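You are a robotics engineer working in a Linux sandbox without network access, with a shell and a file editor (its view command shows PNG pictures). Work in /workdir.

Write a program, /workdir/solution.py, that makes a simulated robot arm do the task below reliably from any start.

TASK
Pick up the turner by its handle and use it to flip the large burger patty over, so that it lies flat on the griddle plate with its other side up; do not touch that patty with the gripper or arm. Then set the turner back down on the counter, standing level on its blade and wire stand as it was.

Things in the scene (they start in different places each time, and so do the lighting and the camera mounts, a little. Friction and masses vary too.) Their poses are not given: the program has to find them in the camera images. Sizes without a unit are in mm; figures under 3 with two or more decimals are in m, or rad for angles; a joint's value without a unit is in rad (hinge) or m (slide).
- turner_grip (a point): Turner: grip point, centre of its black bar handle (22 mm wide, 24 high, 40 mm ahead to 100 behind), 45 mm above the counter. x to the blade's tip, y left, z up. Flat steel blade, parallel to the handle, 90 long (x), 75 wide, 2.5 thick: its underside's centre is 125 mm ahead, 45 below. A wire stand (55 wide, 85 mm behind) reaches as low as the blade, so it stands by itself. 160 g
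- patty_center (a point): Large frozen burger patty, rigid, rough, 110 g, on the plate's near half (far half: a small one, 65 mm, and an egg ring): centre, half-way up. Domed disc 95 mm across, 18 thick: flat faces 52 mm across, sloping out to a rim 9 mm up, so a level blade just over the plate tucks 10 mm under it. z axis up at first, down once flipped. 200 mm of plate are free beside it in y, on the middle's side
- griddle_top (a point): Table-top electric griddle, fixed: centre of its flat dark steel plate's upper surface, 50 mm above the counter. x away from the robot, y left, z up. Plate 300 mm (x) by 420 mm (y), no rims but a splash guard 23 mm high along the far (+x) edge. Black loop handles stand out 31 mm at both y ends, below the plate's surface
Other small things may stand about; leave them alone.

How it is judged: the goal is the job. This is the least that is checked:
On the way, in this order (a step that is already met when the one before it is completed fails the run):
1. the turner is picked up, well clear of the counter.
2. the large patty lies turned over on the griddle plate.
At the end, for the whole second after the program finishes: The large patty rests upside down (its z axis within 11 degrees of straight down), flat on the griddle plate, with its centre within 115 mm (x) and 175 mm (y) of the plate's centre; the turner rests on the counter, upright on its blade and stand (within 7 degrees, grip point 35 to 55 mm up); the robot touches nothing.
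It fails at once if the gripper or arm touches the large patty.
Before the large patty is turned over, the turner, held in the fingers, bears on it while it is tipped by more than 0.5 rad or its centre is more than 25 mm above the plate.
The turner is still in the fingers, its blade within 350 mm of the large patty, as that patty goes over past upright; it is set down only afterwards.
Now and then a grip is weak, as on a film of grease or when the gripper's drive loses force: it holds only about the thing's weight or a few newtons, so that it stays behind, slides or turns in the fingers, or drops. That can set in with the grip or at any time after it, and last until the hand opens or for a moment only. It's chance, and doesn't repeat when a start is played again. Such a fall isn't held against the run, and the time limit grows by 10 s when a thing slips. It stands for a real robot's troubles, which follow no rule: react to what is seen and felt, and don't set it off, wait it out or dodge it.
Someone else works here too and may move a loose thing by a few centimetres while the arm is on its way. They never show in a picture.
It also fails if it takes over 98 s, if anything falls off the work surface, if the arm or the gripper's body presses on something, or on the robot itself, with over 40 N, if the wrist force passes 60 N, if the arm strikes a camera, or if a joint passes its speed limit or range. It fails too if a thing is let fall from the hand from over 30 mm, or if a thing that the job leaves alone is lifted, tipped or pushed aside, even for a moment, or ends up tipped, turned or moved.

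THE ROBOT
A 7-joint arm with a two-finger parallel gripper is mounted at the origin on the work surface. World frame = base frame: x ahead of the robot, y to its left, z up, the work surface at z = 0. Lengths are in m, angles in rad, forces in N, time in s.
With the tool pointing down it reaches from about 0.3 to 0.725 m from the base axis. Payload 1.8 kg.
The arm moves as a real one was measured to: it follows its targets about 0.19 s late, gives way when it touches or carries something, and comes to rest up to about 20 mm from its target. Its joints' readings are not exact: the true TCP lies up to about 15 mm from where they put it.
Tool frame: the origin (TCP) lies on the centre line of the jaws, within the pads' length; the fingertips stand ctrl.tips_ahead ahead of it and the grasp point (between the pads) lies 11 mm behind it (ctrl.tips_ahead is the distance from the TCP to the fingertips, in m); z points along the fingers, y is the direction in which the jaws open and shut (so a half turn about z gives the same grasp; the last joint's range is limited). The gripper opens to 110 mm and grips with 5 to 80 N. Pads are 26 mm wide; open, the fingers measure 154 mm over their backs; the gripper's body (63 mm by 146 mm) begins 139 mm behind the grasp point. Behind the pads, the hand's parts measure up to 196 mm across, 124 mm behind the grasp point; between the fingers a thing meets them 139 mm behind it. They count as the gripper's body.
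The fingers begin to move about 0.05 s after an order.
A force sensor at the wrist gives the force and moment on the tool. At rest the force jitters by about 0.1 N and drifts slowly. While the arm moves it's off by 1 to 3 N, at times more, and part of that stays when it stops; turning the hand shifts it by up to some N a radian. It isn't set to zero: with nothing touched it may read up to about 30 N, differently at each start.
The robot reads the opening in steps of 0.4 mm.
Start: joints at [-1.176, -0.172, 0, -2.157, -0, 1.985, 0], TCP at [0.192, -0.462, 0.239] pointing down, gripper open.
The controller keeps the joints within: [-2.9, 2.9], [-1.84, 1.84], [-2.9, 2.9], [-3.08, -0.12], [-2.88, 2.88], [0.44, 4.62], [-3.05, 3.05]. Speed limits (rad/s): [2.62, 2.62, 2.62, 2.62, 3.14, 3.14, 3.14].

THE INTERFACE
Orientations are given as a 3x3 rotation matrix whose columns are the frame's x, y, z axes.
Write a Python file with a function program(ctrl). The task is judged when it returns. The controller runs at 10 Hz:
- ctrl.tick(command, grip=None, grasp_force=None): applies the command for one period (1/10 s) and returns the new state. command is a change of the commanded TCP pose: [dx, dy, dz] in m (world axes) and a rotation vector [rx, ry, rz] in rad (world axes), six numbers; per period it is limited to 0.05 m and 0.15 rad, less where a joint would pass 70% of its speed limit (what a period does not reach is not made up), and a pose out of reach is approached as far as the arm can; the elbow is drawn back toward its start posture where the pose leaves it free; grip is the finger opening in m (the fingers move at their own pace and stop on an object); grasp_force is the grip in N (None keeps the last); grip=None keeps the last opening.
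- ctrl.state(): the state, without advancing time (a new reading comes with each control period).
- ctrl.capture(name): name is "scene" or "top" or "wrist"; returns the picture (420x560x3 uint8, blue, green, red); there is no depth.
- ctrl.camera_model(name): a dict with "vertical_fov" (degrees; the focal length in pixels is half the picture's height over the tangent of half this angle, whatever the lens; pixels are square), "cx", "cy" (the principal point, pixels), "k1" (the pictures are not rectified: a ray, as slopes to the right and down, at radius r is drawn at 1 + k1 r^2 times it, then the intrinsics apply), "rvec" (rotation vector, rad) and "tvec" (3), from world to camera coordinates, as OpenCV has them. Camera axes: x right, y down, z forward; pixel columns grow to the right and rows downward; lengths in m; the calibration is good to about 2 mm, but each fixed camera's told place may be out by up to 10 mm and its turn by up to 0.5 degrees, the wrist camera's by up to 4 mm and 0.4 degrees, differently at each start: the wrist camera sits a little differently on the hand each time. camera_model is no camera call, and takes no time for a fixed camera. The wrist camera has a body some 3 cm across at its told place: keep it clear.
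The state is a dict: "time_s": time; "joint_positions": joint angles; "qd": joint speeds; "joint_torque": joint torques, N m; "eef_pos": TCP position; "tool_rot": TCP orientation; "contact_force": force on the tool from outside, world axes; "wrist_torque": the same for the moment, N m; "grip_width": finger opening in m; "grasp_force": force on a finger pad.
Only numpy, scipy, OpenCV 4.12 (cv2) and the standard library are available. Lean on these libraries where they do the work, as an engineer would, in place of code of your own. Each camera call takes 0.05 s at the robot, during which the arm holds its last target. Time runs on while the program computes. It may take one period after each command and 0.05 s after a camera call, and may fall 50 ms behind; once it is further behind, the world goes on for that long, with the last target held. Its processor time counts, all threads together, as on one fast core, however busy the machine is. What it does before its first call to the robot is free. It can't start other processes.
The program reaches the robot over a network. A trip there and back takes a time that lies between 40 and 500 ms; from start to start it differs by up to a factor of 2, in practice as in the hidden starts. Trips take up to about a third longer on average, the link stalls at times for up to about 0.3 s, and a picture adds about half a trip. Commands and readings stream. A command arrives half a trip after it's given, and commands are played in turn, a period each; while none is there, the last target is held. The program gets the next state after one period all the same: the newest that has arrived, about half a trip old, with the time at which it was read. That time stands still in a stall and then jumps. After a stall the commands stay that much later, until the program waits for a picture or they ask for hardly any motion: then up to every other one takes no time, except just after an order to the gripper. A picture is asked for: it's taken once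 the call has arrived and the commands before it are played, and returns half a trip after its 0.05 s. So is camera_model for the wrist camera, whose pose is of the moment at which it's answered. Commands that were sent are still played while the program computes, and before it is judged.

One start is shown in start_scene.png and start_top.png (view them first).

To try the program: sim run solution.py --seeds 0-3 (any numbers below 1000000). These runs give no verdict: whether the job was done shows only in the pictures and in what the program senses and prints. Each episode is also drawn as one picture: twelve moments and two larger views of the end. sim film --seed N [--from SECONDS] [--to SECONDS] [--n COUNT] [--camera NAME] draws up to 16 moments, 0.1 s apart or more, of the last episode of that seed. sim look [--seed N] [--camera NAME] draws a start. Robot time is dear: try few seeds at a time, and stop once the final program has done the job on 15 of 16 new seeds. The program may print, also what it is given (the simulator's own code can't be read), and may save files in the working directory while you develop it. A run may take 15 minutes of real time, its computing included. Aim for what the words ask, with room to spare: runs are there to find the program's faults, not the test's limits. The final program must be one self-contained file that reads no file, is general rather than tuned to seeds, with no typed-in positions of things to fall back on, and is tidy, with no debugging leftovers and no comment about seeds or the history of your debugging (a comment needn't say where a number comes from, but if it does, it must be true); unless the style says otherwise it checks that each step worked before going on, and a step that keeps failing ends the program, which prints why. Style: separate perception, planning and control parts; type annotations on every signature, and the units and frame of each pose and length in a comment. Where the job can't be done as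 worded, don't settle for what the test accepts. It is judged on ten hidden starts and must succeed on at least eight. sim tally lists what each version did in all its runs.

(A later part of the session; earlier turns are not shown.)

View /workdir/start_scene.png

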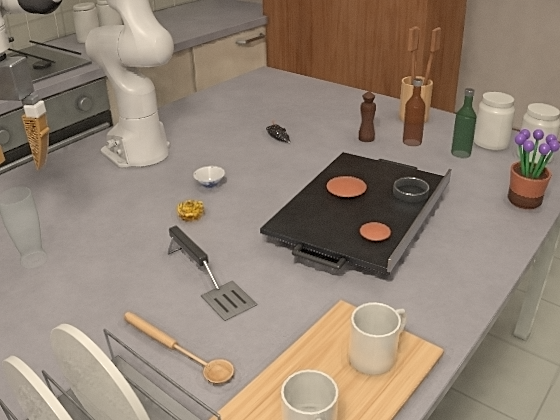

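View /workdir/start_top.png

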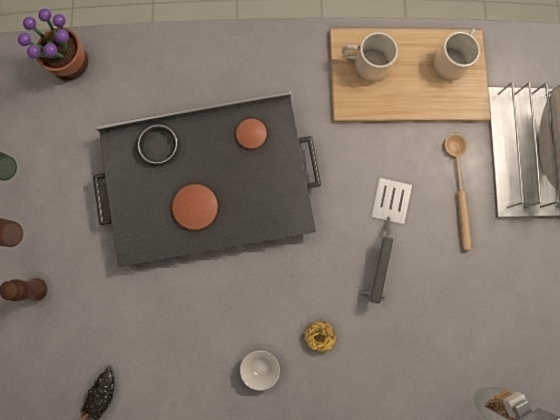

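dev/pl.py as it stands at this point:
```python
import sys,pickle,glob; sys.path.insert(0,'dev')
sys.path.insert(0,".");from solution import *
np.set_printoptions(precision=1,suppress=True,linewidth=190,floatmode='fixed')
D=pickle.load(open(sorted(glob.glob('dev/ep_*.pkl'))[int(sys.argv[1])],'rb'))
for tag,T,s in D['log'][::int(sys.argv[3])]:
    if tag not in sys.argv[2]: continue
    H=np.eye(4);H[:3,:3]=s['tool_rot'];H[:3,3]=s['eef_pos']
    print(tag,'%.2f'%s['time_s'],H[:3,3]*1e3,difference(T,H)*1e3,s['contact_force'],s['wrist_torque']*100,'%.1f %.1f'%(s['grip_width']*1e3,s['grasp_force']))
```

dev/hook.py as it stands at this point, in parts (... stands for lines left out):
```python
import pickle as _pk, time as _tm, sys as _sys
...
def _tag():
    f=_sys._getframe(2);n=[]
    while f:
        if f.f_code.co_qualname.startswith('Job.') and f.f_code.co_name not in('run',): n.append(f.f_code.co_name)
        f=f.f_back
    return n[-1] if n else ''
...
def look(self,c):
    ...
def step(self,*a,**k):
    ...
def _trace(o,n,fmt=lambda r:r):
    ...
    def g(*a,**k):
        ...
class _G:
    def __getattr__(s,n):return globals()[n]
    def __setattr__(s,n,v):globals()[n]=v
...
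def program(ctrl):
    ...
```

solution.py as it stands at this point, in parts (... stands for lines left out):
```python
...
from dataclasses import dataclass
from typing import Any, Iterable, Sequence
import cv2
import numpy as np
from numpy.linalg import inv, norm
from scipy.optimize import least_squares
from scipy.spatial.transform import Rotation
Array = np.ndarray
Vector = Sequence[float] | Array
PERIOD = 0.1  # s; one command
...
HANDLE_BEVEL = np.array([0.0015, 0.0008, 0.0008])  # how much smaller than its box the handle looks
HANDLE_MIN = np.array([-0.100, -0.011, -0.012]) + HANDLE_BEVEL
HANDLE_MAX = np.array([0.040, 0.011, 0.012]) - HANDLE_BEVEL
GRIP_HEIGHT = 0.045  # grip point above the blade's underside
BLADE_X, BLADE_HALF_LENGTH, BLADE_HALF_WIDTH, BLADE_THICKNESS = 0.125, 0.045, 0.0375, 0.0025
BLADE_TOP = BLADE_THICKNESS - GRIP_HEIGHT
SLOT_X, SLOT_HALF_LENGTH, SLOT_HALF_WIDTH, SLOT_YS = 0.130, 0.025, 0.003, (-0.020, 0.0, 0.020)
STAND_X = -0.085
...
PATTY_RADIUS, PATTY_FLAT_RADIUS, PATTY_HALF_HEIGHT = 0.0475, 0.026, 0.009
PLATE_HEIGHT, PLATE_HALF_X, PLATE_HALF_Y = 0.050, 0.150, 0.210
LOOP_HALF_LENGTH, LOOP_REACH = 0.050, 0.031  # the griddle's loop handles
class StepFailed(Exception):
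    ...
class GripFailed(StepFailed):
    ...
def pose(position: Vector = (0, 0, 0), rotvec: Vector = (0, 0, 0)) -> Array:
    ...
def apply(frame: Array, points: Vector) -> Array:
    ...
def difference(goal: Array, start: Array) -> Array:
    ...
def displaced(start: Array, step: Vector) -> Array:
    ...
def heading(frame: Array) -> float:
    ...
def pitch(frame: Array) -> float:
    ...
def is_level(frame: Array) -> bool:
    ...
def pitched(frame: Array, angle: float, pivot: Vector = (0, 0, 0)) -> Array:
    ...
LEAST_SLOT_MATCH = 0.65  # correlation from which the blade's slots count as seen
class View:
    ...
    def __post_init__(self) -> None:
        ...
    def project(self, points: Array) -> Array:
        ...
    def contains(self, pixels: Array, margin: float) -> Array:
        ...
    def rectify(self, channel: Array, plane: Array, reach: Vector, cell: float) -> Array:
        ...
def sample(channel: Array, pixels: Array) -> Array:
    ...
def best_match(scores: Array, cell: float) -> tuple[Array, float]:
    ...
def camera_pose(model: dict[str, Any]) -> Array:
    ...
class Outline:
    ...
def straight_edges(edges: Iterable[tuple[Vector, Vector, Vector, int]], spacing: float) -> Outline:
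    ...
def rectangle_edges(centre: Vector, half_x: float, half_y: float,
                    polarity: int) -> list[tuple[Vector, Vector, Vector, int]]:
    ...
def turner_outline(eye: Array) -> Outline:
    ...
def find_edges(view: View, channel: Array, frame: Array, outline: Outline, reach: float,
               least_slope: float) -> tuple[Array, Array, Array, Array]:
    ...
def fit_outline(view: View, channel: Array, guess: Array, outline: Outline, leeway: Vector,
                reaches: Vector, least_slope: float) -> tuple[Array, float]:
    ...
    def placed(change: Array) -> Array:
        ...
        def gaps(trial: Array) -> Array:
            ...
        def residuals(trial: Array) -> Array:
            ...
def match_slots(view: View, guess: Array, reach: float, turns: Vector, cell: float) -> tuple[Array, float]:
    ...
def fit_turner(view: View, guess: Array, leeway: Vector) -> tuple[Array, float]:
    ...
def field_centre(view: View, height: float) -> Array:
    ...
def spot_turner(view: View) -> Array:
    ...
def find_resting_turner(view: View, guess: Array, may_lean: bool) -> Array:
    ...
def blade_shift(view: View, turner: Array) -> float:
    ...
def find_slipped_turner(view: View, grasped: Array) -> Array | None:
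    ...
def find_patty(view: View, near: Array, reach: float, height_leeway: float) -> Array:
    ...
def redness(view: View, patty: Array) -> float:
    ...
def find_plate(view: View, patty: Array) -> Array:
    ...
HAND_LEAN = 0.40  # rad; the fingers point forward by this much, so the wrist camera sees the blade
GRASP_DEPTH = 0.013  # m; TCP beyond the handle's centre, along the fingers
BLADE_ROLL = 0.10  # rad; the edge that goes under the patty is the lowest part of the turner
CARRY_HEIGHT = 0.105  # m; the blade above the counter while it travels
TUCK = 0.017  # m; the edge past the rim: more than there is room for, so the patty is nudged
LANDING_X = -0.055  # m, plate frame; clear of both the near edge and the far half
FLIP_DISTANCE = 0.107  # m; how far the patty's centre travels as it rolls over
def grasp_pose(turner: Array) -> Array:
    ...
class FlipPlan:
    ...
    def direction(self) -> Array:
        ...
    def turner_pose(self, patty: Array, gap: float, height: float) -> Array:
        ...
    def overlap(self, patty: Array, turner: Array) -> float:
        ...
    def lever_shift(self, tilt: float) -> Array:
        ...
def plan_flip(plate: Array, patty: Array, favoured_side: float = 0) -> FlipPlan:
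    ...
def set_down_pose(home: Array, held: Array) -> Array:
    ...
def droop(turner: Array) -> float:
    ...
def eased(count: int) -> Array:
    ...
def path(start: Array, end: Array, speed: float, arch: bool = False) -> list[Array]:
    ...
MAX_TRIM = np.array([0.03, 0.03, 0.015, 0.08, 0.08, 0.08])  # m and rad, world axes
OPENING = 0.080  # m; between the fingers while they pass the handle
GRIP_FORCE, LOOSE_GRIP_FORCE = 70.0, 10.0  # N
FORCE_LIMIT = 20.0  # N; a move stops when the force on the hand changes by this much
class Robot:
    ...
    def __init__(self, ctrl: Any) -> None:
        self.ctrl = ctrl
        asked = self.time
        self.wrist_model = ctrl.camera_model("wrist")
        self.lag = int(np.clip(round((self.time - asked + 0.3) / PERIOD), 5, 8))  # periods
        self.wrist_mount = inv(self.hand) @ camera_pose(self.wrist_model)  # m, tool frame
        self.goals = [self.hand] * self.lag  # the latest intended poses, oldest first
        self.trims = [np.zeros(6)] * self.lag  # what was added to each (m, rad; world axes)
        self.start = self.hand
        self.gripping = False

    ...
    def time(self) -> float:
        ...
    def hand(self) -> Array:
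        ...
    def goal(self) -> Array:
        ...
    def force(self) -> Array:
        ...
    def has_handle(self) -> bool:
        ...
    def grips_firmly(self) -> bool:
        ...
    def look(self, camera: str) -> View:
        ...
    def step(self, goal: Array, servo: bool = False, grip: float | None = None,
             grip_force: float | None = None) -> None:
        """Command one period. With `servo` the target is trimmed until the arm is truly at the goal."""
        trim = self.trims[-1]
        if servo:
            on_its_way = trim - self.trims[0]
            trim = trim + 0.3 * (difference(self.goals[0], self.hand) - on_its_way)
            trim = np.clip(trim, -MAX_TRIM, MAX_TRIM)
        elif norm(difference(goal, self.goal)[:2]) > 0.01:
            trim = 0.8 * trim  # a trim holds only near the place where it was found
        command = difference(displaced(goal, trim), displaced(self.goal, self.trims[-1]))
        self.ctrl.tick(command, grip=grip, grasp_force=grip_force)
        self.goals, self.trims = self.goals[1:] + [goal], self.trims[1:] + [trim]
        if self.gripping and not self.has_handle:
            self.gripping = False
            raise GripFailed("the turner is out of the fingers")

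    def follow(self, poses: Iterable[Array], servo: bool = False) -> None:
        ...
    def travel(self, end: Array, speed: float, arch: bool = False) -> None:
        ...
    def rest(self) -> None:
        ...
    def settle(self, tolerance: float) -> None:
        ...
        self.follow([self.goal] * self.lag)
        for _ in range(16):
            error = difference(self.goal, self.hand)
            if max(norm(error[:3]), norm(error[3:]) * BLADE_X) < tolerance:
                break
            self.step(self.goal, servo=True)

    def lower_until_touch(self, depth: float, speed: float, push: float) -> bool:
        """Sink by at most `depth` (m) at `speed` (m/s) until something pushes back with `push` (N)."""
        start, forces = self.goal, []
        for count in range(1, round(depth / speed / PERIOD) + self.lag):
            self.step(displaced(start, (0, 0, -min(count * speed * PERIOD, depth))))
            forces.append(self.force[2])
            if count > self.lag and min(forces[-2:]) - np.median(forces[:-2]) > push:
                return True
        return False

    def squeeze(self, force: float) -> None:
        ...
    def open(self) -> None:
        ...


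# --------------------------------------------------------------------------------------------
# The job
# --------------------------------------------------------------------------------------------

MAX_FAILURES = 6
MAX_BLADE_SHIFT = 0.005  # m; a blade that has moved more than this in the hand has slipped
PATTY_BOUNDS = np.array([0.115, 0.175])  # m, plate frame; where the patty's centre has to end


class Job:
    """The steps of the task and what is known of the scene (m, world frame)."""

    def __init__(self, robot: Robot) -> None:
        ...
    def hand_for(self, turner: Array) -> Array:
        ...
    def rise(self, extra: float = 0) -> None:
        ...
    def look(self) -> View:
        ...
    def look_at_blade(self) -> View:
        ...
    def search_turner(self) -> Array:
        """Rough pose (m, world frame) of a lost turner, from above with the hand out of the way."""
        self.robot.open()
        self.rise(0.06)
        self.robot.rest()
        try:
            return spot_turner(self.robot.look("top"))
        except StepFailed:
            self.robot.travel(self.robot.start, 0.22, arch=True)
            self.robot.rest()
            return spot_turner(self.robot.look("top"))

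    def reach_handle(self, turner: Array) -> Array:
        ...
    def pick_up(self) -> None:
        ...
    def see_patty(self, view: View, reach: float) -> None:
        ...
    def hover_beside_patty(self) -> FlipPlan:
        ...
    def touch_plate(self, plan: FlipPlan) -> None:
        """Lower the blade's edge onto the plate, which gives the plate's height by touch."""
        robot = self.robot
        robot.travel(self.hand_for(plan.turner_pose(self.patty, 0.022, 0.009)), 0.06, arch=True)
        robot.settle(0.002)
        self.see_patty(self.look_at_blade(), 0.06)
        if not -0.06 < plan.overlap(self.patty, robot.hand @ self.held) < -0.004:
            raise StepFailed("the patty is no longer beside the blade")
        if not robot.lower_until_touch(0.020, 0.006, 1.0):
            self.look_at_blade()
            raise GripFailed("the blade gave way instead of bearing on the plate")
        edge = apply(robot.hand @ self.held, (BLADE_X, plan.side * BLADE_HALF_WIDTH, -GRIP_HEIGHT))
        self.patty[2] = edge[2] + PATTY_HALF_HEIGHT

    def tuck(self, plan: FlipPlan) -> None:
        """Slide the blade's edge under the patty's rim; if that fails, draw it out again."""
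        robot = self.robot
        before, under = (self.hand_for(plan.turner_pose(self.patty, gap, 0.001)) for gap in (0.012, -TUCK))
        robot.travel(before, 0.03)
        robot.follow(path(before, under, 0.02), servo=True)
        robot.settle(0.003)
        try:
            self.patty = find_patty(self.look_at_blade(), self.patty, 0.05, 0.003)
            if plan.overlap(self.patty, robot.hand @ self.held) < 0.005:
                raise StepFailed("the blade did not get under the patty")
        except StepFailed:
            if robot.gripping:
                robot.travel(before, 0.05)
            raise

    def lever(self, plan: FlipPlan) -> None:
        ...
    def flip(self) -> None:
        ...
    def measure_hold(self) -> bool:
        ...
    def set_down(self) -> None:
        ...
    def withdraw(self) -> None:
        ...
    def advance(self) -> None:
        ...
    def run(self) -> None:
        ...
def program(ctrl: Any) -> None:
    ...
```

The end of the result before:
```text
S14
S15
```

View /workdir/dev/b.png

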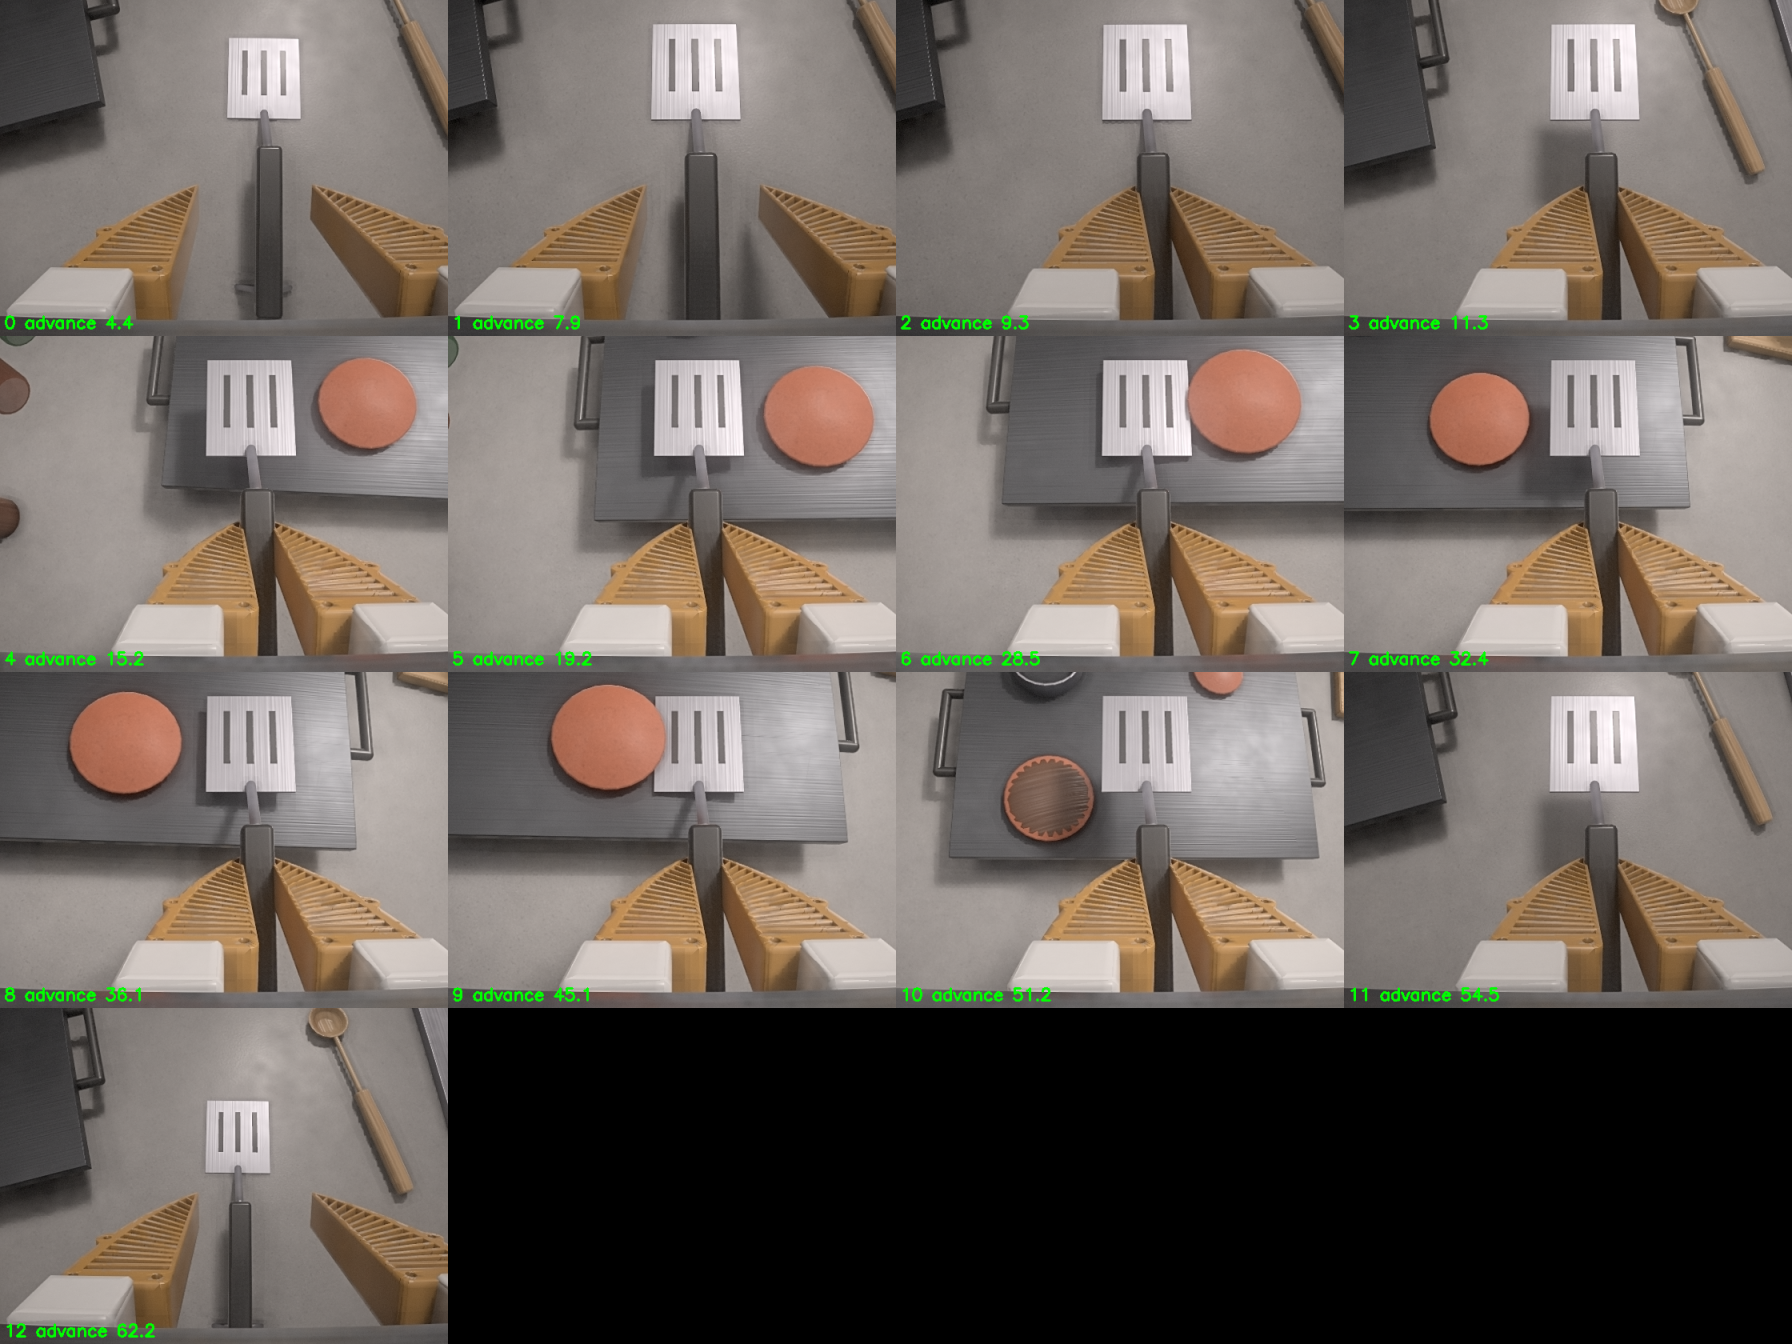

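```bash
cd /workdir; sed -i "s/not in('run',)/not in('run','advance','flip')/" dev/hook.py; echo S14; python3 dev/pl.py -2 advance 2 | awk '$2>17 && $2<30'; echo S15;  python3 dev/pl.py -1 advance 2 | awk '($2>23 && $2<30)||($2>8.5&&$2<15)'
```

```text
S14
advance 17.24 [510.3 184.5 105.5] [ 11.6   9.1   7.2  10.4 -24.3  -6.5] [ 6.0  4.8 -4.0] [-37.9 102.0 -15.0] 19.7 69.9
advance 17.38 [510.7 184.7 105.8] [ 11.3   8.8   6.8  10.1 -22.9  -6.0] [ 5.7  4.9 -3.9] [-39.8 107.3 -14.6] 19.7 69.9
advance 17.64 [515.3 188.2 107.0] [  6.7   5.3   5.7   6.5 -10.9  -1.5] [ 5.8  4.1 -4.4] [-38.1 105.9 -14.9] 19.7 69.9
advance 17.80 [517.8 190.6 108.3] [ 4.1  3.0  4.3  4.1 -6.7 -0.5] [ 5.3  4.7 -4.3] [-37.1 106.0 -14.5] 19.7 69.9
advance 18.02 [521.0 192.7 111.1] [0.9 0.9 1.5 1.8 0.3 1.3] [ 6.0  4.2 -3.9] [-39.1 108.5 -16.1] 19.7 69.9
advance 18.18 [523.6 194.6 112.4] [-1.6 -1.1  0.2 -0.3  5.6  3.1] [ 5.9  4.3 -4.2] [-39.1 109.7 -14.9] 19.7 69.9
advance 18.44 [526.0 196.6 113.8] [-4.0 -3.1 -1.1 -3.2  8.3  3.4] [ 6.0  4.2 -4.4] [-40.3 111.4 -14.3] 19.7 69.9
advance 19.38 [526.9 197.1 114.8] [-5.0 -3.5 -3.3 -4.4  9.9  3.6] [ 6.1  4.4 -4.3] [-39.9 110.7 -15.1] 19.7 69.9
advance 19.61 [526.9 197.1 114.8] [-5.0 -3.5 -4.5 -4.4  9.9  3.6] [ 6.0  4.4 -4.2] [-40.9 113.6 -15.1] 19.7 69.9
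advance 19.79 [526.9 197.0 114.6] [-4.9 -3.5 -5.6 -4.2  9.6  3.5] [ 5.9  4.4 -4.1] [-40.1 111.0 -15.1] 19.7 69.9
advance 19.99 [526.8 196.9 113.7] [-4.8 -3.4 -5.8 -3.8  8.7  3.6] [ 5.8  4.3 -4.1] [-40.2 111.8 -15.8] 19.7 69.9
advance 20.20 [526.9 197.0 112.4] [-4.9 -3.4 -5.8 -3.8  8.4  3.6] [ 5.8  4.5 -4.1] [-39.5 111.6 -16.1] 19.7 69.9
advance 20.31 [526.9 197.0 111.7] [-5.0 -3.5 -6.3 -3.8  8.3  3.6] [ 5.7  4.4 -4.2] [-40.2 110.5 -14.7] 19.7 69.9
advance 20.60 [527.2 197.1 110.1] [-5.2 -3.6 -5.8 -3.8  8.2  3.6] [ 5.9  4.4 -3.9] [-39.7 110.6 -14.7] 19.7 69.9
advance 20.78 [527.2 197.1 109.1] [-5.3 -3.6 -6.1 -3.9  8.0  3.6] [ 5.6  4.7 -4.1] [-39.1 111.0 -15.6] 19.7 69.9
advance 20.98 [527.4 197.2 108.5] [-5.4 -3.7 -6.7 -3.9  8.1  3.6] [ 6.0  4.8 -4.0] [-39.6 110.8 -15.5] 19.7 69.9
advance 21.17 [527.5 197.2 107.6] [-5.6 -3.7 -7.0 -3.9  8.2  3.6] [ 5.7  4.5 -3.9] [-39.1 112.0 -15.5] 19.7 69.9
advance 21.40 [527.7 197.3 106.2] [-5.7 -3.8 -6.8 -3.9  8.1  3.7] [ 5.8  4.6 -4.2] [-39.2 112.3 -15.2] 19.7 69.9
advance 21.58 [527.8 197.3 105.2] [-5.8 -3.8 -6.9 -3.9  8.0  3.7] [ 6.1  4.6 -4.2] [-38.9 111.5 -15.3] 19.7 69.9
advance 21.81 [528.0 197.4 103.9] [-6.0 -3.9 -6.9 -3.9  8.0  3.7] [ 6.5  4.7 -3.7] [-39.1 112.1 -16.0] 19.7 69.9
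advance 21.98 [528.1 197.4 102.9] [-6.1 -3.9 -7.1 -3.9  8.0  3.7] [ 6.2  4.5 -3.9] [-39.6 111.6 -16.0] 19.7 69.9
advance 22.18 [528.2 197.5 101.8] [-6.3 -4.0 -7.1 -3.9  8.0  3.7] [ 5.7  4.6 -4.2] [-40.0 112.2 -14.6] 19.7 69.9
advance 22.39 [528.3 197.5 100.6] [-6.4 -4.0 -7.1 -3.9  7.9  3.8] [ 5.9  4.6 -3.8] [-39.5 111.8 -14.6] 19.7 69.9
advance 22.57 [528.5 197.6  99.5] [-6.5 -4.0 -6.9 -3.9  8.0  3.8] [ 5.6  4.7 -3.5] [-40.8 112.8 -15.0] 19.7 69.9
advance 22.81 [529.0 197.8  99.3] [-7.1 -4.3 -6.7 -4.5  9.8  3.9] [ 5.6  4.7 -3.0] [-40.8 109.5 -16.3] 19.7 69.9
advance 22.96 [529.3 197.9  99.2] [-7.4 -4.7 -6.1 -4.9 10.8  3.9] [ 5.2  4.6 -2.7] [-41.9 109.0 -16.2] 19.7 69.9
advance 23.20 [529.8 198.1  99.0] [-7.7 -7.0 -2.9 -5.4 12.3  3.9] [ 5.0  4.3 -2.1] [-42.3 108.7 -17.6] 19.7 69.9
advance 23.41 [529.9 198.1  99.0] [-7.6 -9.5  0.7 -5.5 12.6  4.0] [ 5.0  4.3 -2.0] [-43.3 110.4 -19.4] 19.7 69.9
advance 23.59 [529.9 198.1  99.0] [ -7.5 -10.7   2.4  -5.6  12.5   4.0] [ 4.8  4.4 -1.9] [-37.8 110.9 -14.9] 19.7 69.9
advance 23.80 [530.0 198.0  99.0] [ -7.5 -11.5   2.4  -5.7  12.5   4.4] [ 5.3  5.1 -2.5] [-16.1  98.5  -1.1] 19.7 69.9
advance 24.00 [530.8 196.2  99.2] [ -7.9 -12.4   2.3  -6.1  12.8   7.9] [ 5.8  4.7 -3.7] [-30.2 104.7 -10.2] 19.7 69.9
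advance 24.18 [531.8 193.8  99.3] [ -8.4 -13.8   2.2  -6.3  12.9  12.6] [ 5.6  4.9 -4.3] [-36.9 108.5 -14.1] 19.7 69.9
advance 24.38 [532.5 191.7  99.3] [ -8.5 -16.2   2.2  -6.2  12.9  15.8] [ 5.2  5.1 -3.8] [-33.9 110.3 -11.7] 19.7 69.9
advance 24.58 [534.2 187.4  99.5] [ -9.5 -16.7   2.0  -3.4  14.4  15.0] [ 6.0  4.5 -4.3] [-38.1 114.7 -13.7] 19.7 69.9
advance 24.80 [535.5 181.6 100.7] [-10.2 -15.4   0.8  -1.7  15.1  13.4] [ 6.1  5.1 -4.2] [-38.5 110.7 -14.8] 19.7 69.9
advance 25.00 [533.7 175.6 101.1] [ -7.9 -13.2   0.4   0.7  11.4   9.4] [ 6.3  5.3 -3.6] [-37.6 112.7 -15.3] 19.7 69.9
advance 25.21 [531.5 167.7 101.7] [-5.2 -8.1 -0.2  3.3  7.2  5.5] [ 5.3  4.4 -4.4] [-38.9 109.8 -14.8] 19.7 69.9
advance 25.33 [529.8 163.4 101.9] [-3.4 -4.7 -0.5  4.6  3.8  2.6] [ 6.1  4.7 -4.7] [-29.1 117.0  -6.5] 19.7 69.9
advance 25.57 [526.1 157.0 101.9] [ 0.3  1.7 -0.5  6.0 -1.8 -2.8] [ 5.6  4.8 -4.9] [-27.7 115.0  -6.1] 19.7 69.9
advance 25.78 [524.0 152.3 102.1] [ 2.4  6.5 -0.6  6.2 -4.6 -5.1] [ 5.2  5.1 -4.6] [-29.9 115.9  -6.1] 19.7 69.9
advance 25.97 [522.8 150.1 102.2] [ 3.6  8.6 -0.7  5.5 -5.9 -6.2] [ 5.9  4.9 -4.5] [-30.5 112.4  -7.6] 19.7 69.9
advance 26.14 [522.1 149.5 102.3] [ 4.3  9.2 -0.8  5.0 -6.4 -7.0] [ 6.0  4.8 -4.4] [-34.3 114.1 -10.6] 19.7 69.9
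advance 26.39 [521.9 149.5 102.3] [ 4.4  9.2 -0.8  4.8 -6.5 -6.9] [ 6.2  4.9 -4.4] [-33.4 111.4  -9.7] 19.7 69.9
advance 26.54 [521.8 149.9 102.2] [ 4.6  8.8 -0.8  4.3 -6.6 -7.2] [ 6.0  4.5 -4.1] [-40.9 106.5 -16.1] 19.7 69.9
advance 26.80 [521.2 152.2 102.2] [  5.2   6.5  -0.8   4.2  -6.6 -11.3] [ 5.9  4.5 -4.3] [-38.3 106.9 -14.4] 19.7 69.9
advance 27.00 [520.9 153.2 102.2] [  5.5   5.5  -0.8   4.2  -6.6 -13.2] [ 5.4  4.2 -4.1] [-40.0 106.5 -13.9] 19.7 69.9
advance 27.18 [520.5 154.3 102.2] [  5.9   4.4  -0.8   4.3  -6.6 -15.4] [ 5.9  4.3 -4.1] [-41.4 106.7 -14.8] 19.7 69.9
advance 27.38 [520.1 155.9 102.3] [  6.3   2.8  -0.8   4.0  -6.7 -17.0] [ 6.3  4.6 -4.4] [-41.3 107.0 -15.5] 19.7 69.9
advance 27.60 [519.6 157.3 102.3] [  6.7   1.4  -0.8   1.8  -7.6 -13.8] [ 6.4  4.5 -4.3] [-42.2 105.9 -15.2] 19.7 69.9
advance 27.81 [519.6 158.9 102.7] [ 6.8 -0.2 -1.2 -1.1 -7.9 -9.4] [ 5.1  4.4 -4.2] [-41.1 107.7 -14.0] 19.7 69.9
advance 28.62 [520.6 160.5 103.9] [ 5.6 -0.8 -2.5 -5.6 -6.6 -2.0] [ 5.7  4.3 -4.4] [-41.3 107.6 -14.8] 19.7 69.9
advance 28.82 [520.6 160.5 103.9] [ 4.7  5.7 -2.5 -5.6 -6.6 -2.0] [ 5.8  4.3 -4.2] [-42.1 107.2 -14.5] 19.7 69.9
advance 28.97 [520.6 160.6 103.9] [ 3.4 14.9 -2.5 -5.7 -6.6 -1.9] [ 5.7  4.2 -4.1] [-43.6 106.8 -15.9] 19.7 69.9
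advance 29.22 [520.0 163.2 104.1] [ 2.8 20.6 -2.7 -8.2 -7.1  0.3] [ 6.3  3.9 -3.9] [-46.6 107.6 -17.4] 19.7 69.9
advance 29.41 [518.6 170.8 104.5] [  3.7  16.6  -3.1 -11.4  -7.5   1.6] [ 6.0  4.4 -4.4] [-43.6 106.9 -15.2] 19.7 69.9
advance 29.60 [517.0 180.3 104.6] [  5.3   7.1   8.9 -11.4  -7.5   0.9] [ 5.8  4.3 -3.8] [-41.5 107.8 -13.3] 19.7 69.9
advance 29.78 [515.8 188.0 104.5] [  6.6  -0.6  31.4 -11.2  -7.7   0.8] [ 5.9  4.9 -4.2] [-38.5 107.6 -12.9] 19.7 69.9
advance 29.98 [515.9 191.6 105.0] [  6.5  -4.2  43.1 -11.6  -7.0   1.8] [ 5.4  4.5 -4.5] [-41.5 115.0 -13.1] 19.7 69.9
S15
advance 8.97 [ 517.0 -343.8   40.4] [-3.5  1.6 -0.7  3.1  8.0  1.3] [-2.5 -1.8  4.4] [-4.5 83.9  3.2] 79.9 0.0
advance 9.18 [ 517.0 -343.8   40.4] [-3.5  1.5 -0.7  3.1  8.0  1.2] [-2.4 -1.7  4.4] [-4.4 84.0  2.8] 79.9 0.0
advance 9.18 [ 517.0 -343.8   40.4] [-3.5  1.5 -0.7  3.1  8.0  1.2] [-2.4 -1.7  4.4] [-4.4 84.0  2.8] 79.9 0.0
advance 9.54 [ 517.2 -343.8   40.4] [-3.7  1.5 -0.7  3.2  8.4  1.3] [-3.1 -1.2  5.1] [  9.8 100.1  11.4] 19.7 70.0
advance 10.49 [ 517.2 -343.8   40.4] [-3.7  1.5 -0.8  2.0  9.5  1.4] [-2.9 -1.2  4.5] [-5.0 96.8 10.2] 19.7 35.5
advance 10.69 [ 517.2 -343.8   40.4] [-3.7  1.5 -0.8  2.0  9.5  1.4] [-2.8 -1.5  4.4] [-4.8 97.9  9.3] 19.7 35.5
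advance 10.90 [ 517.2 -343.8   40.4] [-3.8  1.5 -0.8  2.0  9.5  1.4] [-2.5 -1.6  4.6] [-5.4 83.8  3.0] 28.9 0.0
advance 11.12 [ 517.5 -343.6   40.5] [-4.0  1.4 -0.9  2.0 10.0  1.1] [-2.7 -1.6  4.5] [-4.4 85.2  3.7] 78.8 0.0
advance 11.31 [ 517.6 -343.6   40.6] [-3.9  2.1  0.5  1.9 10.3  0.4] [-2.6 -1.9  4.7] [-3.5 84.8  3.6] 79.9 0.0
advance 11.50 [ 517.6 -343.6   40.7] [-3.8  2.4  0.5  1.7 10.6  0.2] [-2.4 -2.0  4.4] [-5.2 84.3  3.2] 79.9 0.0
advance 11.70 [ 517.7 -343.6   40.7] [-3.9  2.4  0.4  1.6 11.0  0.2] [-2.6 -2.0  4.7] [-4.7 84.6  3.6] 79.9 0.0
advance 11.88 [ 518.0 -343.3   40.8] [-4.3  2.1  0.4  1.7 11.3 -0.3] [-2.4 -2.2  4.6] [-5.0 84.4  3.6] 79.9 0.0
advance 12.11 [ 518.6 -342.8   41.0] [-4.8  1.6  0.2  1.9 11.9 -1.2] [-2.7 -2.1  4.5] [-3.6 82.9  3.5] 79.9 0.0
advance 12.31 [ 518.6 -342.9   41.0] [-4.8  1.7  0.2  1.8 12.2 -1.0] [-2.7 -2.3  4.5] [-2.8 84.1  2.6] 79.9 0.0
advance 12.51 [ 518.6 -343.0   41.0] [-4.8  1.8  0.2  1.8 12.2 -0.8] [-2.7 -2.0  4.6] [-3.3 84.2  1.8] 79.9 0.0
advance 12.69 [ 518.6 -343.0   41.0] [-4.8  1.8  0.2  1.8 12.2 -0.8] [-2.5 -2.1  4.5] [-2.1 85.1  3.2] 79.9 0.0
advance 12.88 [ 518.6 -343.0   41.0] [-4.8  1.8  0.2  1.8 12.2 -0.8] [-2.6 -2.1  4.6] [-3.0 84.8  3.8] 79.9 0.0
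advance 13.07 [ 518.6 -343.0   41.0] [-4.8  1.8  0.2  1.8 12.2 -0.8] [-2.5 -2.1  4.6] [-3.3 84.3  2.8] 79.9 0.0
advance 13.27 [ 518.6 -343.0   41.0] [-4.8  1.8  0.2  1.8 12.2 -0.8] [-2.6 -2.2  4.6] [-2.9 83.5  2.2] 79.9 0.0
advance 13.47 [ 518.5 -343.0   41.0] [-4.8  1.8  0.2  2.0 12.0 -1.3] [-2.5 -2.0  4.6] [-2.2 85.0  2.6] 79.9 0.0
advance 13.72 [ 518.2 -343.1   40.9] [-4.5  1.9  0.3  3.9 10.7 -4.3] [-2.5 -2.0  4.4] [-4.7 83.4  2.5] 79.9 0.0
advance 13.92 [ 517.9 -343.3   40.8] [-4.1  2.1  0.4  5.2  9.1 -5.7] [-2.8 -1.9  4.2] [-3.0 83.6  2.8] 79.9 0.0
advance 14.71 [ 517.6 -343.5   40.7] [-3.8  2.3  0.5  5.7  7.4 -5.5] [-2.7 -1.8  4.0] [-5.1 83.9  4.2] 79.9 0.0
advance 14.91 [ 517.6 -343.5   40.7] [-3.8  2.3  0.5  5.7  7.4 -5.5] [-2.6 -1.8  3.9] [-3.5 85.0  3.5] 79.9 0.0
advance 23.12 [492.9  -4.1 108.6] [  9.4   6.9   4.2   9.9 -22.4  -0.3] [-2.4 -1.7  2.9] [70.0 84.6  0.3] 18.7 70.0
advance 23.37 [496.3  -3.0 109.8] [ 6.0  5.9  2.9  9.4 -9.6  0.7] [-2.6 -1.5  2.2] [70.9 84.5  2.6] 18.7 70.0
advance 23.56 [497.7  -1.4 110.6] [ 4.6  4.3  2.1  7.8 -3.8  1.1] [-2.5 -1.9  2.5] [70.6 88.9  0.1] 18.7 70.0
advance 23.80 [500.1   1.0 111.9] [2.2 1.9 0.8 5.4 3.4 1.0] [-2.4 -1.7  2.6] [69.7 90.2  0.7] 18.7 70.0
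advance 23.99 [501.8   2.4 112.6] [0.5 0.5 0.1 2.4 5.9 1.1] [-2.4 -1.5  2.8] [70.2 89.7  0.4] 18.7 70.0
advance 24.18 [503.1   3.6 113.2] [-0.8 -0.7 -0.4 -0.5  7.5  0.2] [-2.2 -1.8  2.7] [68.2 90.9  1.2] 18.7 70.0
advance 24.94 [504.7   5.0 113.2] [-2.4 -2.1 -1.0 -5.5  9.2 -1.1] [-2.5 -1.9  2.6] [68.2 91.4  0.8] 18.7 70.0
advance 25.16 [504.7   5.1 113.2] [-2.4 -2.2 -2.2 -5.7  9.2 -1.1] [-2.3 -1.7  2.3] [66.7 91.4  0.3] 18.7 70.0
advance 25.31 [504.8   5.1 113.2] [-2.4 -2.2 -3.4 -5.6  9.3 -1.1] [-2.4 -1.9  2.4] [67.1 92.3  2.0] 18.7 70.0
advance 25.57 [504.4   4.7 112.3] [-2.1 -1.8 -3.8 -4.1  8.5 -0.8] [-2.3 -2.0  2.9] [68.4 92.8  0.5] 18.7 70.0
advance 25.77 [504.1   4.4 111.1] [-1.7 -1.6 -3.8 -3.2  7.2 -0.4] [-2.3 -1.8  2.8] [68.7 91.3  2.1] 18.7 70.0
advance 25.90 [503.9   4.3 110.4] [-1.6 -1.4 -4.2 -2.7  6.3 -0.0] [-2.6 -1.7  2.9] [68.7 90.3  0.7] 18.7 70.0
advance 26.16 [503.5   4.1 108.8] [-1.2 -1.2 -3.8 -1.8  4.7  0.6] [-2.2 -1.6  2.6] [67.7 90.9  0.9] 18.7 70.0
advance 26.33 [503.5   4.0 107.8] [-1.2 -1.1 -4.1 -1.6  4.6  0.8] [-2.2 -1.5  2.7] [68.5 92.0  1.5] 18.7 70.0
advance 26.54 [503.5   4.0 106.6] [-1.2 -1.1 -4.0 -1.5  4.6  0.8] [-2.5 -2.1  3.1] [70.3 90.4  2.0] 18.7 70.0
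advance 26.74 [503.5   4.0 105.4] [-1.2 -1.1 -4.1 -1.5  4.6  0.9] [-1.9 -1.7  2.8] [69.1 91.7  0.4] 18.7 70.0
advance 26.95 [503.5   4.0 104.2] [-1.2 -1.1 -4.1 -1.5  4.7  0.9] [-1.9 -1.8  2.9] [70.3 91.5  0.9] 18.7 70.0
advance 27.15 [503.5   4.0 103.1] [-1.2 -1.1 -4.1 -1.5  4.7  1.0] [-2.2 -1.9  3.0] [70.5 89.6  0.8] 18.7 70.0
advance 27.32 [503.6   4.0 102.2] [-1.2 -1.1 -4.5 -1.5  4.7  1.0] [-2.4 -1.7  3.1] [70.1 90.1  0.7] 18.7 70.0
advance 27.54 [503.6   4.0 101.0] [-1.3 -1.1 -4.4 -1.3  4.8  1.1] [-2.3 -1.4  3.1] [69.9 90.9  1.4] 18.7 70.0
advance 27.69 [503.6   4.0 100.1] [-1.3 -1.1 -4.7 -1.3  4.9  1.1] [-2.4 -1.3  3.0] [70.9 89.2  1.7] 18.7 70.0
advance 27.96 [503.6   4.0  98.5] [-1.3 -1.1 -4.4 -1.2  4.9  1.2] [-2.4 -1.9  3.0] [70.5 90.2  0.3] 18.7 70.0
advance 28.17 [503.7   4.0  97.6] [-1.4 -1.1 -4.7 -1.2  5.6  1.2] [-2.5 -1.6  3.3] [69.9 88.9  0.9] 18.7 70.0
advance 28.36 [503.9   4.0  97.1] [-1.6 -1.1 -4.3 -0.8  6.7  1.2] [-2.4 -1.8  3.4] [68.9 88.7 -0.0] 18.7 70.0
advance 28.56 [504.0   3.9  96.4] [-1.7 -1.1 -3.6 -0.4  7.7  1.3] [-2.9 -1.9  3.8] [68.5 87.5 -0.3] 18.7 70.0
advance 28.73 [504.1   3.9  95.8] [-1.8 -1.0 -3.0 -0.3  8.6  1.5] [-3.4 -1.5  4.1] [68.5 87.6 -1.0] 18.7 70.0
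advance 28.95 [504.3   3.9  95.7] [-2.0 -1.1 -2.9 -0.6  9.2  1.7] [-3.1 -1.8  4.2] [66.9 87.8 -1.7] 18.7 70.0
advance 29.81 [504.4   4.0  95.6] [-2.1 -1.2  7.7 -2.1 10.1  2.0] [-3.2 -2.1  4.0] [64.3 89.3 -5.1] 18.7 70.0
advance 29.98 [504.4   4.0  95.6] [-2.1 -1.2 29.4 -2.1 10.1  2.0] [-3.2 -2.0  3.8] [63.9 88.9 -5.2] 18.7 70.0
```

```bash
cd /workdir; cat > dev/t3.py <<'E'
import sys,pickle,glob; sys.path.insert(0,'.')
from solution import *
np.set_printoptions(precision=1,suppress=True,linewidth=190)
G=grasp_pose(np.eye(4))
for f in sorted(glob.glob('dev/ep_*.pkl'))[-8:]:
    D=pickle.load(open(f,'rb'));print()
    for n,im,m,c,h,tag in D['shots'][2:6]:
        v=View(im,m,c);g=h@inv(G);T=pose(g[:3,3],(0,0,heading(g))) 
        if h[2,3]>.08:T=g
        T0,sc=match_slots(v,T,.02,[0],.001);T,sh=fit_turner(v,T0,(.01,.01,.01,0,0,.1))
        print(tag,difference(inv(g)@T0,np.eye(4))[:3]*1e3,difference(inv(g)@T,np.eye(4))*1e3,round(sc,2),round(sh,2),blade_shift(v,T))
E
python3 dev/t3.py
```

```text

advance 8.0 [-2. -0.  0.] [-0.3  1.1 -3.1  0.7  1.7 -8.1] 0.95 0.93 0.0
advance 9.3 [-2. -2.  0.] [-0.3 -2.  -2.9  0.8  2.7 -5.7] 0.93 0.82 5.551115123125783e-17
advance 11.2 [-2. -2.  0.] [-0.4 -2.1 -3.  -0.  -0.  -4.6] 0.94 0.83 5.551115123125783e-17
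advance 15.5 [-2. -3.  0.] [-1.3 -2.  -1.1 -0.   0.  -5.2] 0.92 0.79 0.0

advance 8.7 [-3.  2.  0.] [-1.9  1.5 -2.   1.3  3.3  1.1] 0.96 0.9 0.0009999999999999447
advance 10.2 [-3.  1.  0.] [-2.2  1.  -1.6  0.2  4.3 -3.1] 0.96 0.84 5.551115123125783e-17
advance 12.5 [-3.  1.  0.] [-2.4  1.  -1.9 -0.   0.  -2.6] 0.96 0.85 0.0
advance 15.3 [-3.  1.  0.] [-2.8  1.1 -0.7  0.   0.  -3.5] 0.94 0.85 5.551115123125783e-17

advance 9.0 [-3.  4.  0.] [-3.6  4.1  1.1  5.7  5.9 -0.7] 0.97 0.91 0.0
advance 10.5 [-3.  2.  0.] [-3.6  2.3  0.7  5.6  7.6 -0.6] 0.96 0.82 0.0
advance 12.7 [-6.  3.  0.] [-4.   2.  -2.8 -0.   0.   4.2] 0.96 0.8 5.551115123125783e-17
advance 15.6 [-5.  3.  0.] [-5.6  2.3 -0.6  0.   0.   2.8] 0.95 0.85 5.551115123125783e-17

advance 8.1 [-1.  2.  0.] [-0.7  2.2 -1.4  0.6  3.2 -0.7] 0.95 0.9 0.0
advance 9.4 [-1. -2.  0.] [-1.  -1.9 -1.  -0.3  5.1 -4.7] 0.95 0.8 5.551115123125783e-17
advance 11.7 [-2.  0.  0.] [-1.9 -0.1 -1.4 -0.4  8.7 -0.2] 0.98 0.89 0.0010000000000000369
advance 12.9 [-2. -2.  0.] [-1.9 -1.9 -1.4 -0.6  9.8 -3.2] 0.96 0.81 0.001000000000000052

advance 8.1 [-4.  1.  0.] [-5.4  1.2  1.3 -0.6  5.7  1.6] 0.94 0.87 1.1443916996305594e-16
advance 9.5 [-5.  0.  0.] [-5.6  0.6  1.6 -2.7  6.6 -0.7] 0.93 0.84 0.0
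advance 11.5 [-2.  0.  0.] [-5.2  1.3  4.9  0.  -0.  -7.8] 0.95 0.72 0.0
advance 14.4 [-2.  0.  0.] [-5.7  1.5  6.5  0.  -0.  -8.5] 0.96 0.72 0.0

advance 8.2 [-4.  1.  0.] [ -3.1   3.5  -2.1   1.6   4.4 -16.2] 0.95 0.92 0.0
advance 9.6 [-4. -4.  0.] [ -3.3  -2.2  -1.7   0.4   6.2 -13. ] 0.97 0.8 5.551115123125783e-17
advance 11.5 [-5. -4.  0.] [ -3.4  -2.4  -2.2   0.    0.  -11.9] 0.96 0.79 0.0
advance 16.7 [-5. -4.  0.] [ -3.7  -2.5  -1.7  -0.    0.  -12.4] 0.97 0.83 0.0

advance 7.9 [-4.  1.  0.] [-2.1  1.6 -2.9  1.3  4.  -4.4] 0.91 0.91 0.0
advance 9.3 [-4. -1.  0.] [-2.4 -0.9 -2.5  0.9  5.3 -3.6] 0.92 0.82 5.551115123125783e-17
advance 11.3 [-4. -1.  0.] [-2.6 -1.  -3.1  0.  -0.  -2.6] 0.94 0.84 0.0
advance 15.2 [-4. -1.  0.] [-3.4 -0.9 -1.5 -0.   0.  -3.1] 0.97 0.8 0.0

advance 8.9 [-2.  4.  0.] [-2.   4.4  0.2  5.   6.9 -0.9] 0.94 0.91 0.0
advance 10.4 [-2.  3.  0.] [-2.6  3.3  0.8  4.3  8.7  0.1] 0.96 0.89 0.0
advance 14.5 [-3.  2.  0.] [-2.8  3.3 -0.3  7.3  5.8 -7.4] 0.96 0.96 0.0
advance 15.9 [-3.  2.  0.] [-3.   3.3  0.4  7.3  5.7 -6.7] 0.95 0.85 0.0
```

```bash
cd /workdir; python3 - <<'E'
s=open('solution.py').read()
def rep(a,b):
    global s
    assert s.count(a)==1,a
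    s=s.replace(a,b)
rep("round((self.time - asked + 0.3) / PERIOD), 5, 8))  # periods","round((self.time - asked + 0.38) / PERIOD), 6, 9))  # periods, order to reading")
rep("trim = trim + 0.3 *","trim = trim + 0.25 *")
rep("MAX_BLADE_SHIFT = 0.005","MAX_BLADE_SHIFT = 0.006")
rep("plan.turner_pose(self.patty, 0.022, 0.009)","plan.turner_pose(self.patty, 0.022, 0.007)")
rep("lower_until_touch(0.020, 0.006, 1.0)","lower_until_touch(0.026, 0.006, 1.0)")
rep('''    def lower_until_touch''','''    def accept_position(self) -> None:
        """Take the place where the resting hand is as its goal, without changing the arm's target."""
        reached = self.goal.copy()
        reached[:2, 3] = self.hand[:2, 3]
        trim = self.trims[-1] + difference(self.goal, reached)
        self.goals, self.trims = [reached] * self.lag, [trim] * self.lag

    def lower_until_touch''')
i=s.index("        before, under = (");j=s.index("        except StepFailed:\n            if robot.gripping:\n                robot.travel(before")
s=s[:i]+'''        before = self.hand_for(plan.turner_pose(self.patty, 0.012, 0.001))
        robot.travel(before, 0.03)
        try:
            for _ in range(2):
                under = self.hand_for(plan.turner_pose(self.patty, -TUCK, 0.001))
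                robot.follow(path(robot.goal, under, 0.02) + [under] * 3, servo=True)
                self.patty = find_patty(self.look_at_blade(), self.patty, 0.05, 0)
                robot.accept_position()
                if plan.overlap(self.patty, robot.hand @ self.held) > 0.007:
                    return
            raise StepFailed("the blade did not get under the patty")
'''+s[j:]
open('solution.py','w').write(s)
E
cat > dev/fault.py <<'E'

class _Faulty:
    """Development only: injects one grip fault."""
    def __init__(s,c): s.c=c;s.n=0;s.left=0;s.done=False;s.grip=0.;s.weak=False
    def __getattr__(s,n): return getattr(s.c,n)
    def state(s):
        d=dict(s.c.state())
        if s.weak and d['grasp_force']>1: d['grasp_force']=70.
        return d
    def tick(s,cmd,grip=None,grasp_force=None):
        tag=_tag()
        if not s.done and tag==FAULT[1] and s.c.state()['grip_width']<.03:
            s.n+=1
            if s.n==FAULT[2]:
                s.done=True;print('FAULT at',s.c.state()['time_s'])
                if FAULT[0]=='drop': s.left=5;grip=.032
                else: grasp_force=5.;s.weak=True;s.left=FAULT[3]
        elif s.left:
            s.left-=1
            if not s.left:
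                if FAULT[0]=='drop': grip=0. if grip is None else grip
                elif s.weak: grasp_force=70.
        if grip and grip>.05: s.weak=False
        return s.c.tick(cmd,grip=grip,grasp_force=grasp_force)
_p2=program
def program(ctrl): _p2(_Faulty(ctrl))
E
f(){ (cat solution.py dev/hook.py; echo "FAULT=$2"; cat dev/fault.py) > dev/f.py; echo "== $2"; sim run dev/f.py --seeds $1; }; declare -f f > dev/f.sh
f 16 "('drop','hover_beside_patty',22)"; f 17 "('weak','hover_beside_patty',5,999)"; f 18 "('drop','set_down',22)"
```

```text
== ('drop','hover_beside_patty',22)
seed 16: ran (47.15 s, 0.49 s of it while the program computed)
  peaks (forces smoothed over 0.04 s; joint_speed as a share of its limit): {'wrist_N': 4.12, 'joint_speed': 0.25}; upsets: ['turner was moved 20 mm at 3.9 s']
  printed:
    DONE 45.6
    lag 6 patty [-0.066 -0.084] -> [-0.05    0.0294] P=[642.  28.  59.] bs=1.0 bs=1.0 P=[654.  29.  72.] redness=176.5 bs=1.0 P=[654.  31.  72.] redness=181.0 overlap=-23.6 bs=1.0 P=[652.  39.  70.] overlap=15.4 P=[638. 142.  74.] redness=71.3 bs=1.0
    force [0, 70] q4 -2.662617143863645
seed 16 drawn, picture: /workdir/pics/film_29_16.png
1 run
== ('weak','hover_beside_patty',5,999)
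seed 17: ran (54.58 s, 0.51 s of it while the program computed)
  peaks (forces smoothed over 0.04 s; joint_speed as a share of its limit): {'wrist_N': 2.89, 'joint_speed': 0.22}
  printed:
    At 10.8 s: the grip is weak from the start.
    FAULT at 18.675
    DONE 53.1
    lag 6 patty [-0.069 -0.021] -> [-0.0537  0.0827] P=[626.  83.  59.] bs=0.0 bs=1.0 P=[647.  70.  78.] redness=192.9 bs=1.0 P=[647.  74.  77.] redness=193.1 bs=1.0 P=[646.  73.  77.] redness=199.0 overlap=-23.4 bs=4.5 P=[645.  87.  74.] overlap=14.1 P=[646. 186.  77.] redness=88.5 bs=5.1
    force [0, 5, 20, 25, 70] q4 -2.748627992367059
seed 17 drawn, picture: /workdir/pics/film_30_17.png
1 run
== ('drop','set_down',22)
seed 18: ran (66.23 s, 0.66 s of it while the program computed)
  peaks (forces smoothed over 0.04 s; joint_speed as a share of its limit): {'wrist_N': 5.07, 'joint_speed': 0.33}; upsets: ['turner was moved 35 mm at 4.3 s']
  printed:
    FAULT at 36.725
    At 37.3 s: the turner is out of the fingers.
    DONE 64.7
    lag 6 patty [-0.054  0.015] -> [-0.0591 -0.0939] P=[639. 162.  59.] bs=0.0 bs=1.0 P=[640. 162.  71.] redness=212.8 bs=1.0 P=[638. 164.  70.] redness=216.4 overlap=-22.0 bs=1.0 P=[637. 155.  70.] overlap=16.2 P=[617.  55.  74.] redness=71.8 bs=0.0 bs=0.0
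    force [0, 5, 70] q4 -2.668379469328567
seed 18 drawn, picture: /workdir/pics/film_31_18.png
1 run
```

View /workdir/pics/film_31_18.png

```bash
cd /workdir; . dev/f.sh; f 16 "('drop','hover_beside_patty',17)"; f 19 "('drop','tuck',20)";  f 20 "('drop','lever',16)"
```

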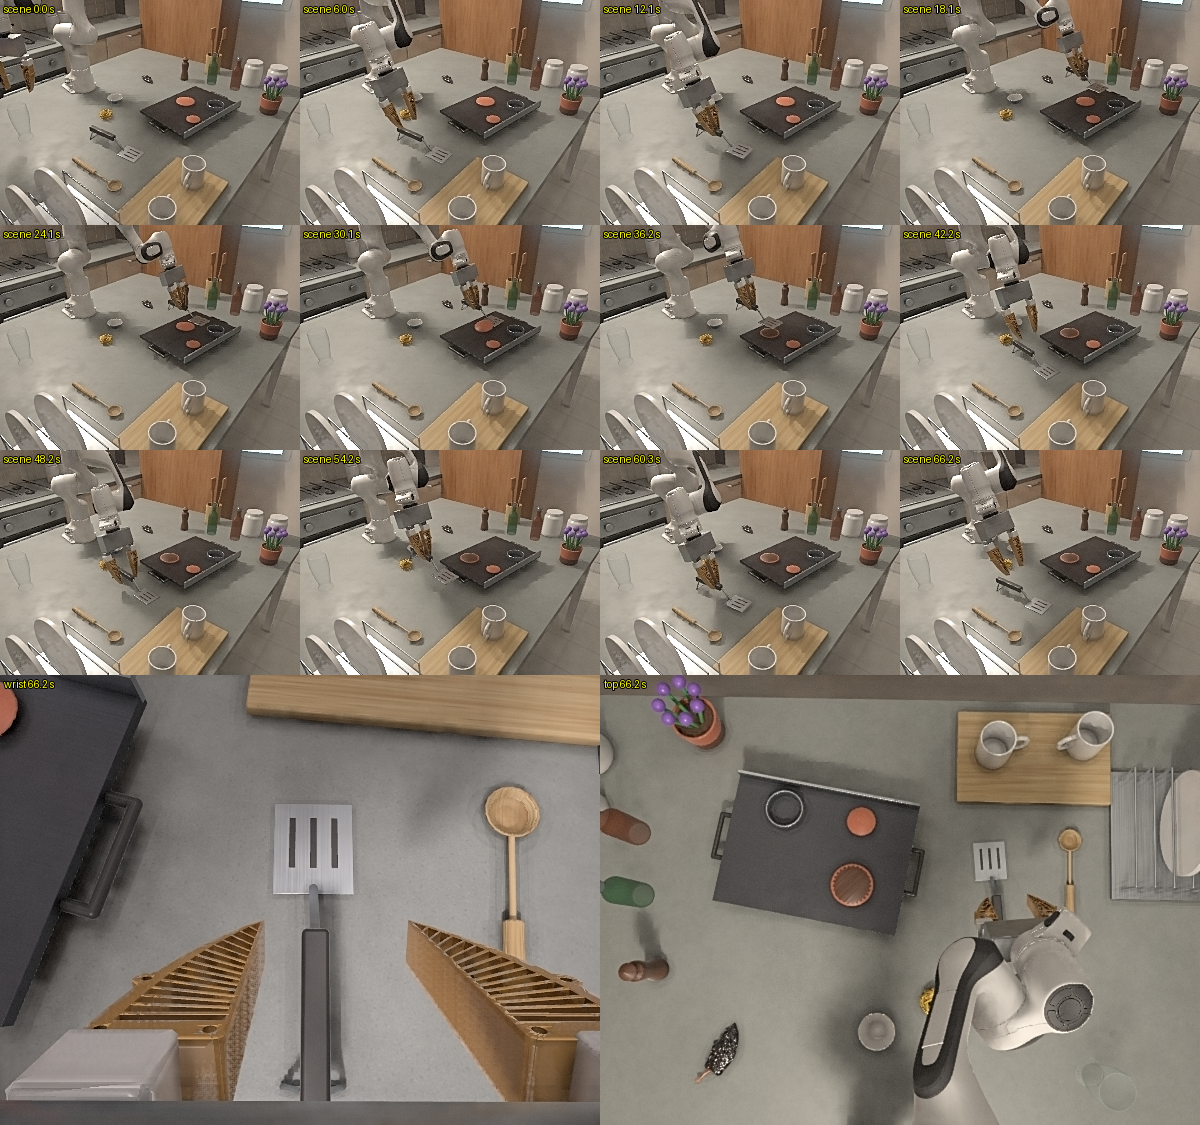

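```text
== ('drop','hover_beside_patty',17)
seed 16: ran (78.34 s, 0.71 s of it while the program computed)
  peaks (forces smoothed over 0.04 s; joint_speed as a share of its limit): {'wrist_N': 6.28, 'joint_speed': 0.33}; upsets: ['turner was moved 20 mm at 3.9 s']
  printed:
    FAULT at 14.7583
    At 16.0 s: the grip has lost its force.
    At 16.1 s: the turner is out of the fingers.
    DONE 76.8
    lag 6 patty [-0.066 -0.084] -> [-0.0489  0.0267] P=[642.  28.  59.] bs=1.0 bs=1.4 bs=1.4 bs=0.0 bs=0.0 P=[654.  28.  72.] redness=177.0 bs=0.0 P=[654.  31.  72.] redness=180.9 overlap=-24.0 bs=0.0 P=[651.  40.  70.] overlap=15.3 P=[639. 140.  74.] redness=68.0 bs=1.0
    force [0, 10, 70] q4 -2.7199731326612095
seed 16 drawn, picture: /workdir/pics/film_32_16.png
1 run
== ('drop','tuck',20)
seed 19: ran (91.68 s, 0.78 s of it while the program computed)
  peaks (forces smoothed over 0.04 s; joint_speed as a share of its limit): {'wrist_N': 3.13, 'joint_speed': 0.36}
  printed:
    FAULT at 26.3417
    At 26.9 s: the turner is out of the fingers.
    DONE 90.2
    lag 6 patty [-0.066  0.045] -> [-0.0541 -0.0636] P=[633. 217.  59.] bs=1.0 bs=1.0 P=[633. 214.  69.] redness=175.8 bs=1.0 P=[631. 216.  69.] redness=175.1 overlap=-19.7 bs=7.6 find_slipped_turner=-0.39 bs=0.0 bs=1.0 bs=1.0 P=[631. 215.  69.] redness=175.5 bs=1.0 P=[629. 216.  69.] redness=175.2 overlap=-20.2 bs=1.0 P=[630. 212.  68.] overlap=14.6 P=[628. 108.  73.] redness=82.4 bs=1.4
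    force [0, 10, 70] q4 -2.688417797806041
seed 19 drawn, picture: /workdir/pics/film_33_19.png
1 run
== ('drop','lever',16)
seed 20: ran (91.96 s, 0.7 s of it while the program computed)
  peaks (forces smoothed over 0.04 s; joint_speed as a share of its limit): {'wrist_N': 5.92, 'joint_speed': 0.33}; upsets: ['turner was moved 26 mm at 3.6 s']
  printed:
    FAULT at 27.6583
    At 28.3 s: the turner is out of the fingers.
    DONE 90.5
    lag 7 patty [-0.066 -0.084] -> [-0.0411  0.036 ] P=[614.  23.  59.] bs=1.0 bs=1.0 P=[623.  26.  73.] redness=179.2 bs=1.0 P=[623.  28.  74.] redness=171.8 overlap=-23.6 bs=1.0 P=[621.  35.  71.] overlap=16.4 bs=2.2 bs=2.2 bs=1.0 bs=1.0 P=[611.  39.  74.] redness=175.3 bs=1.0 P=[612.  37.  73.] redness=181.6 bs=1.0 P=[610.  41.  74.] redness=184.3 overlap=-28.7 bs=1.0 P=[611.  45.  71.] overlap=16.5 P=[636. 144.  75.] redness=58.1 bs=1.4
    force [0, 70] q4 -2.84162292665608
seed 20 drawn, picture: /workdir/pics/film_34_20.png
1 run
```

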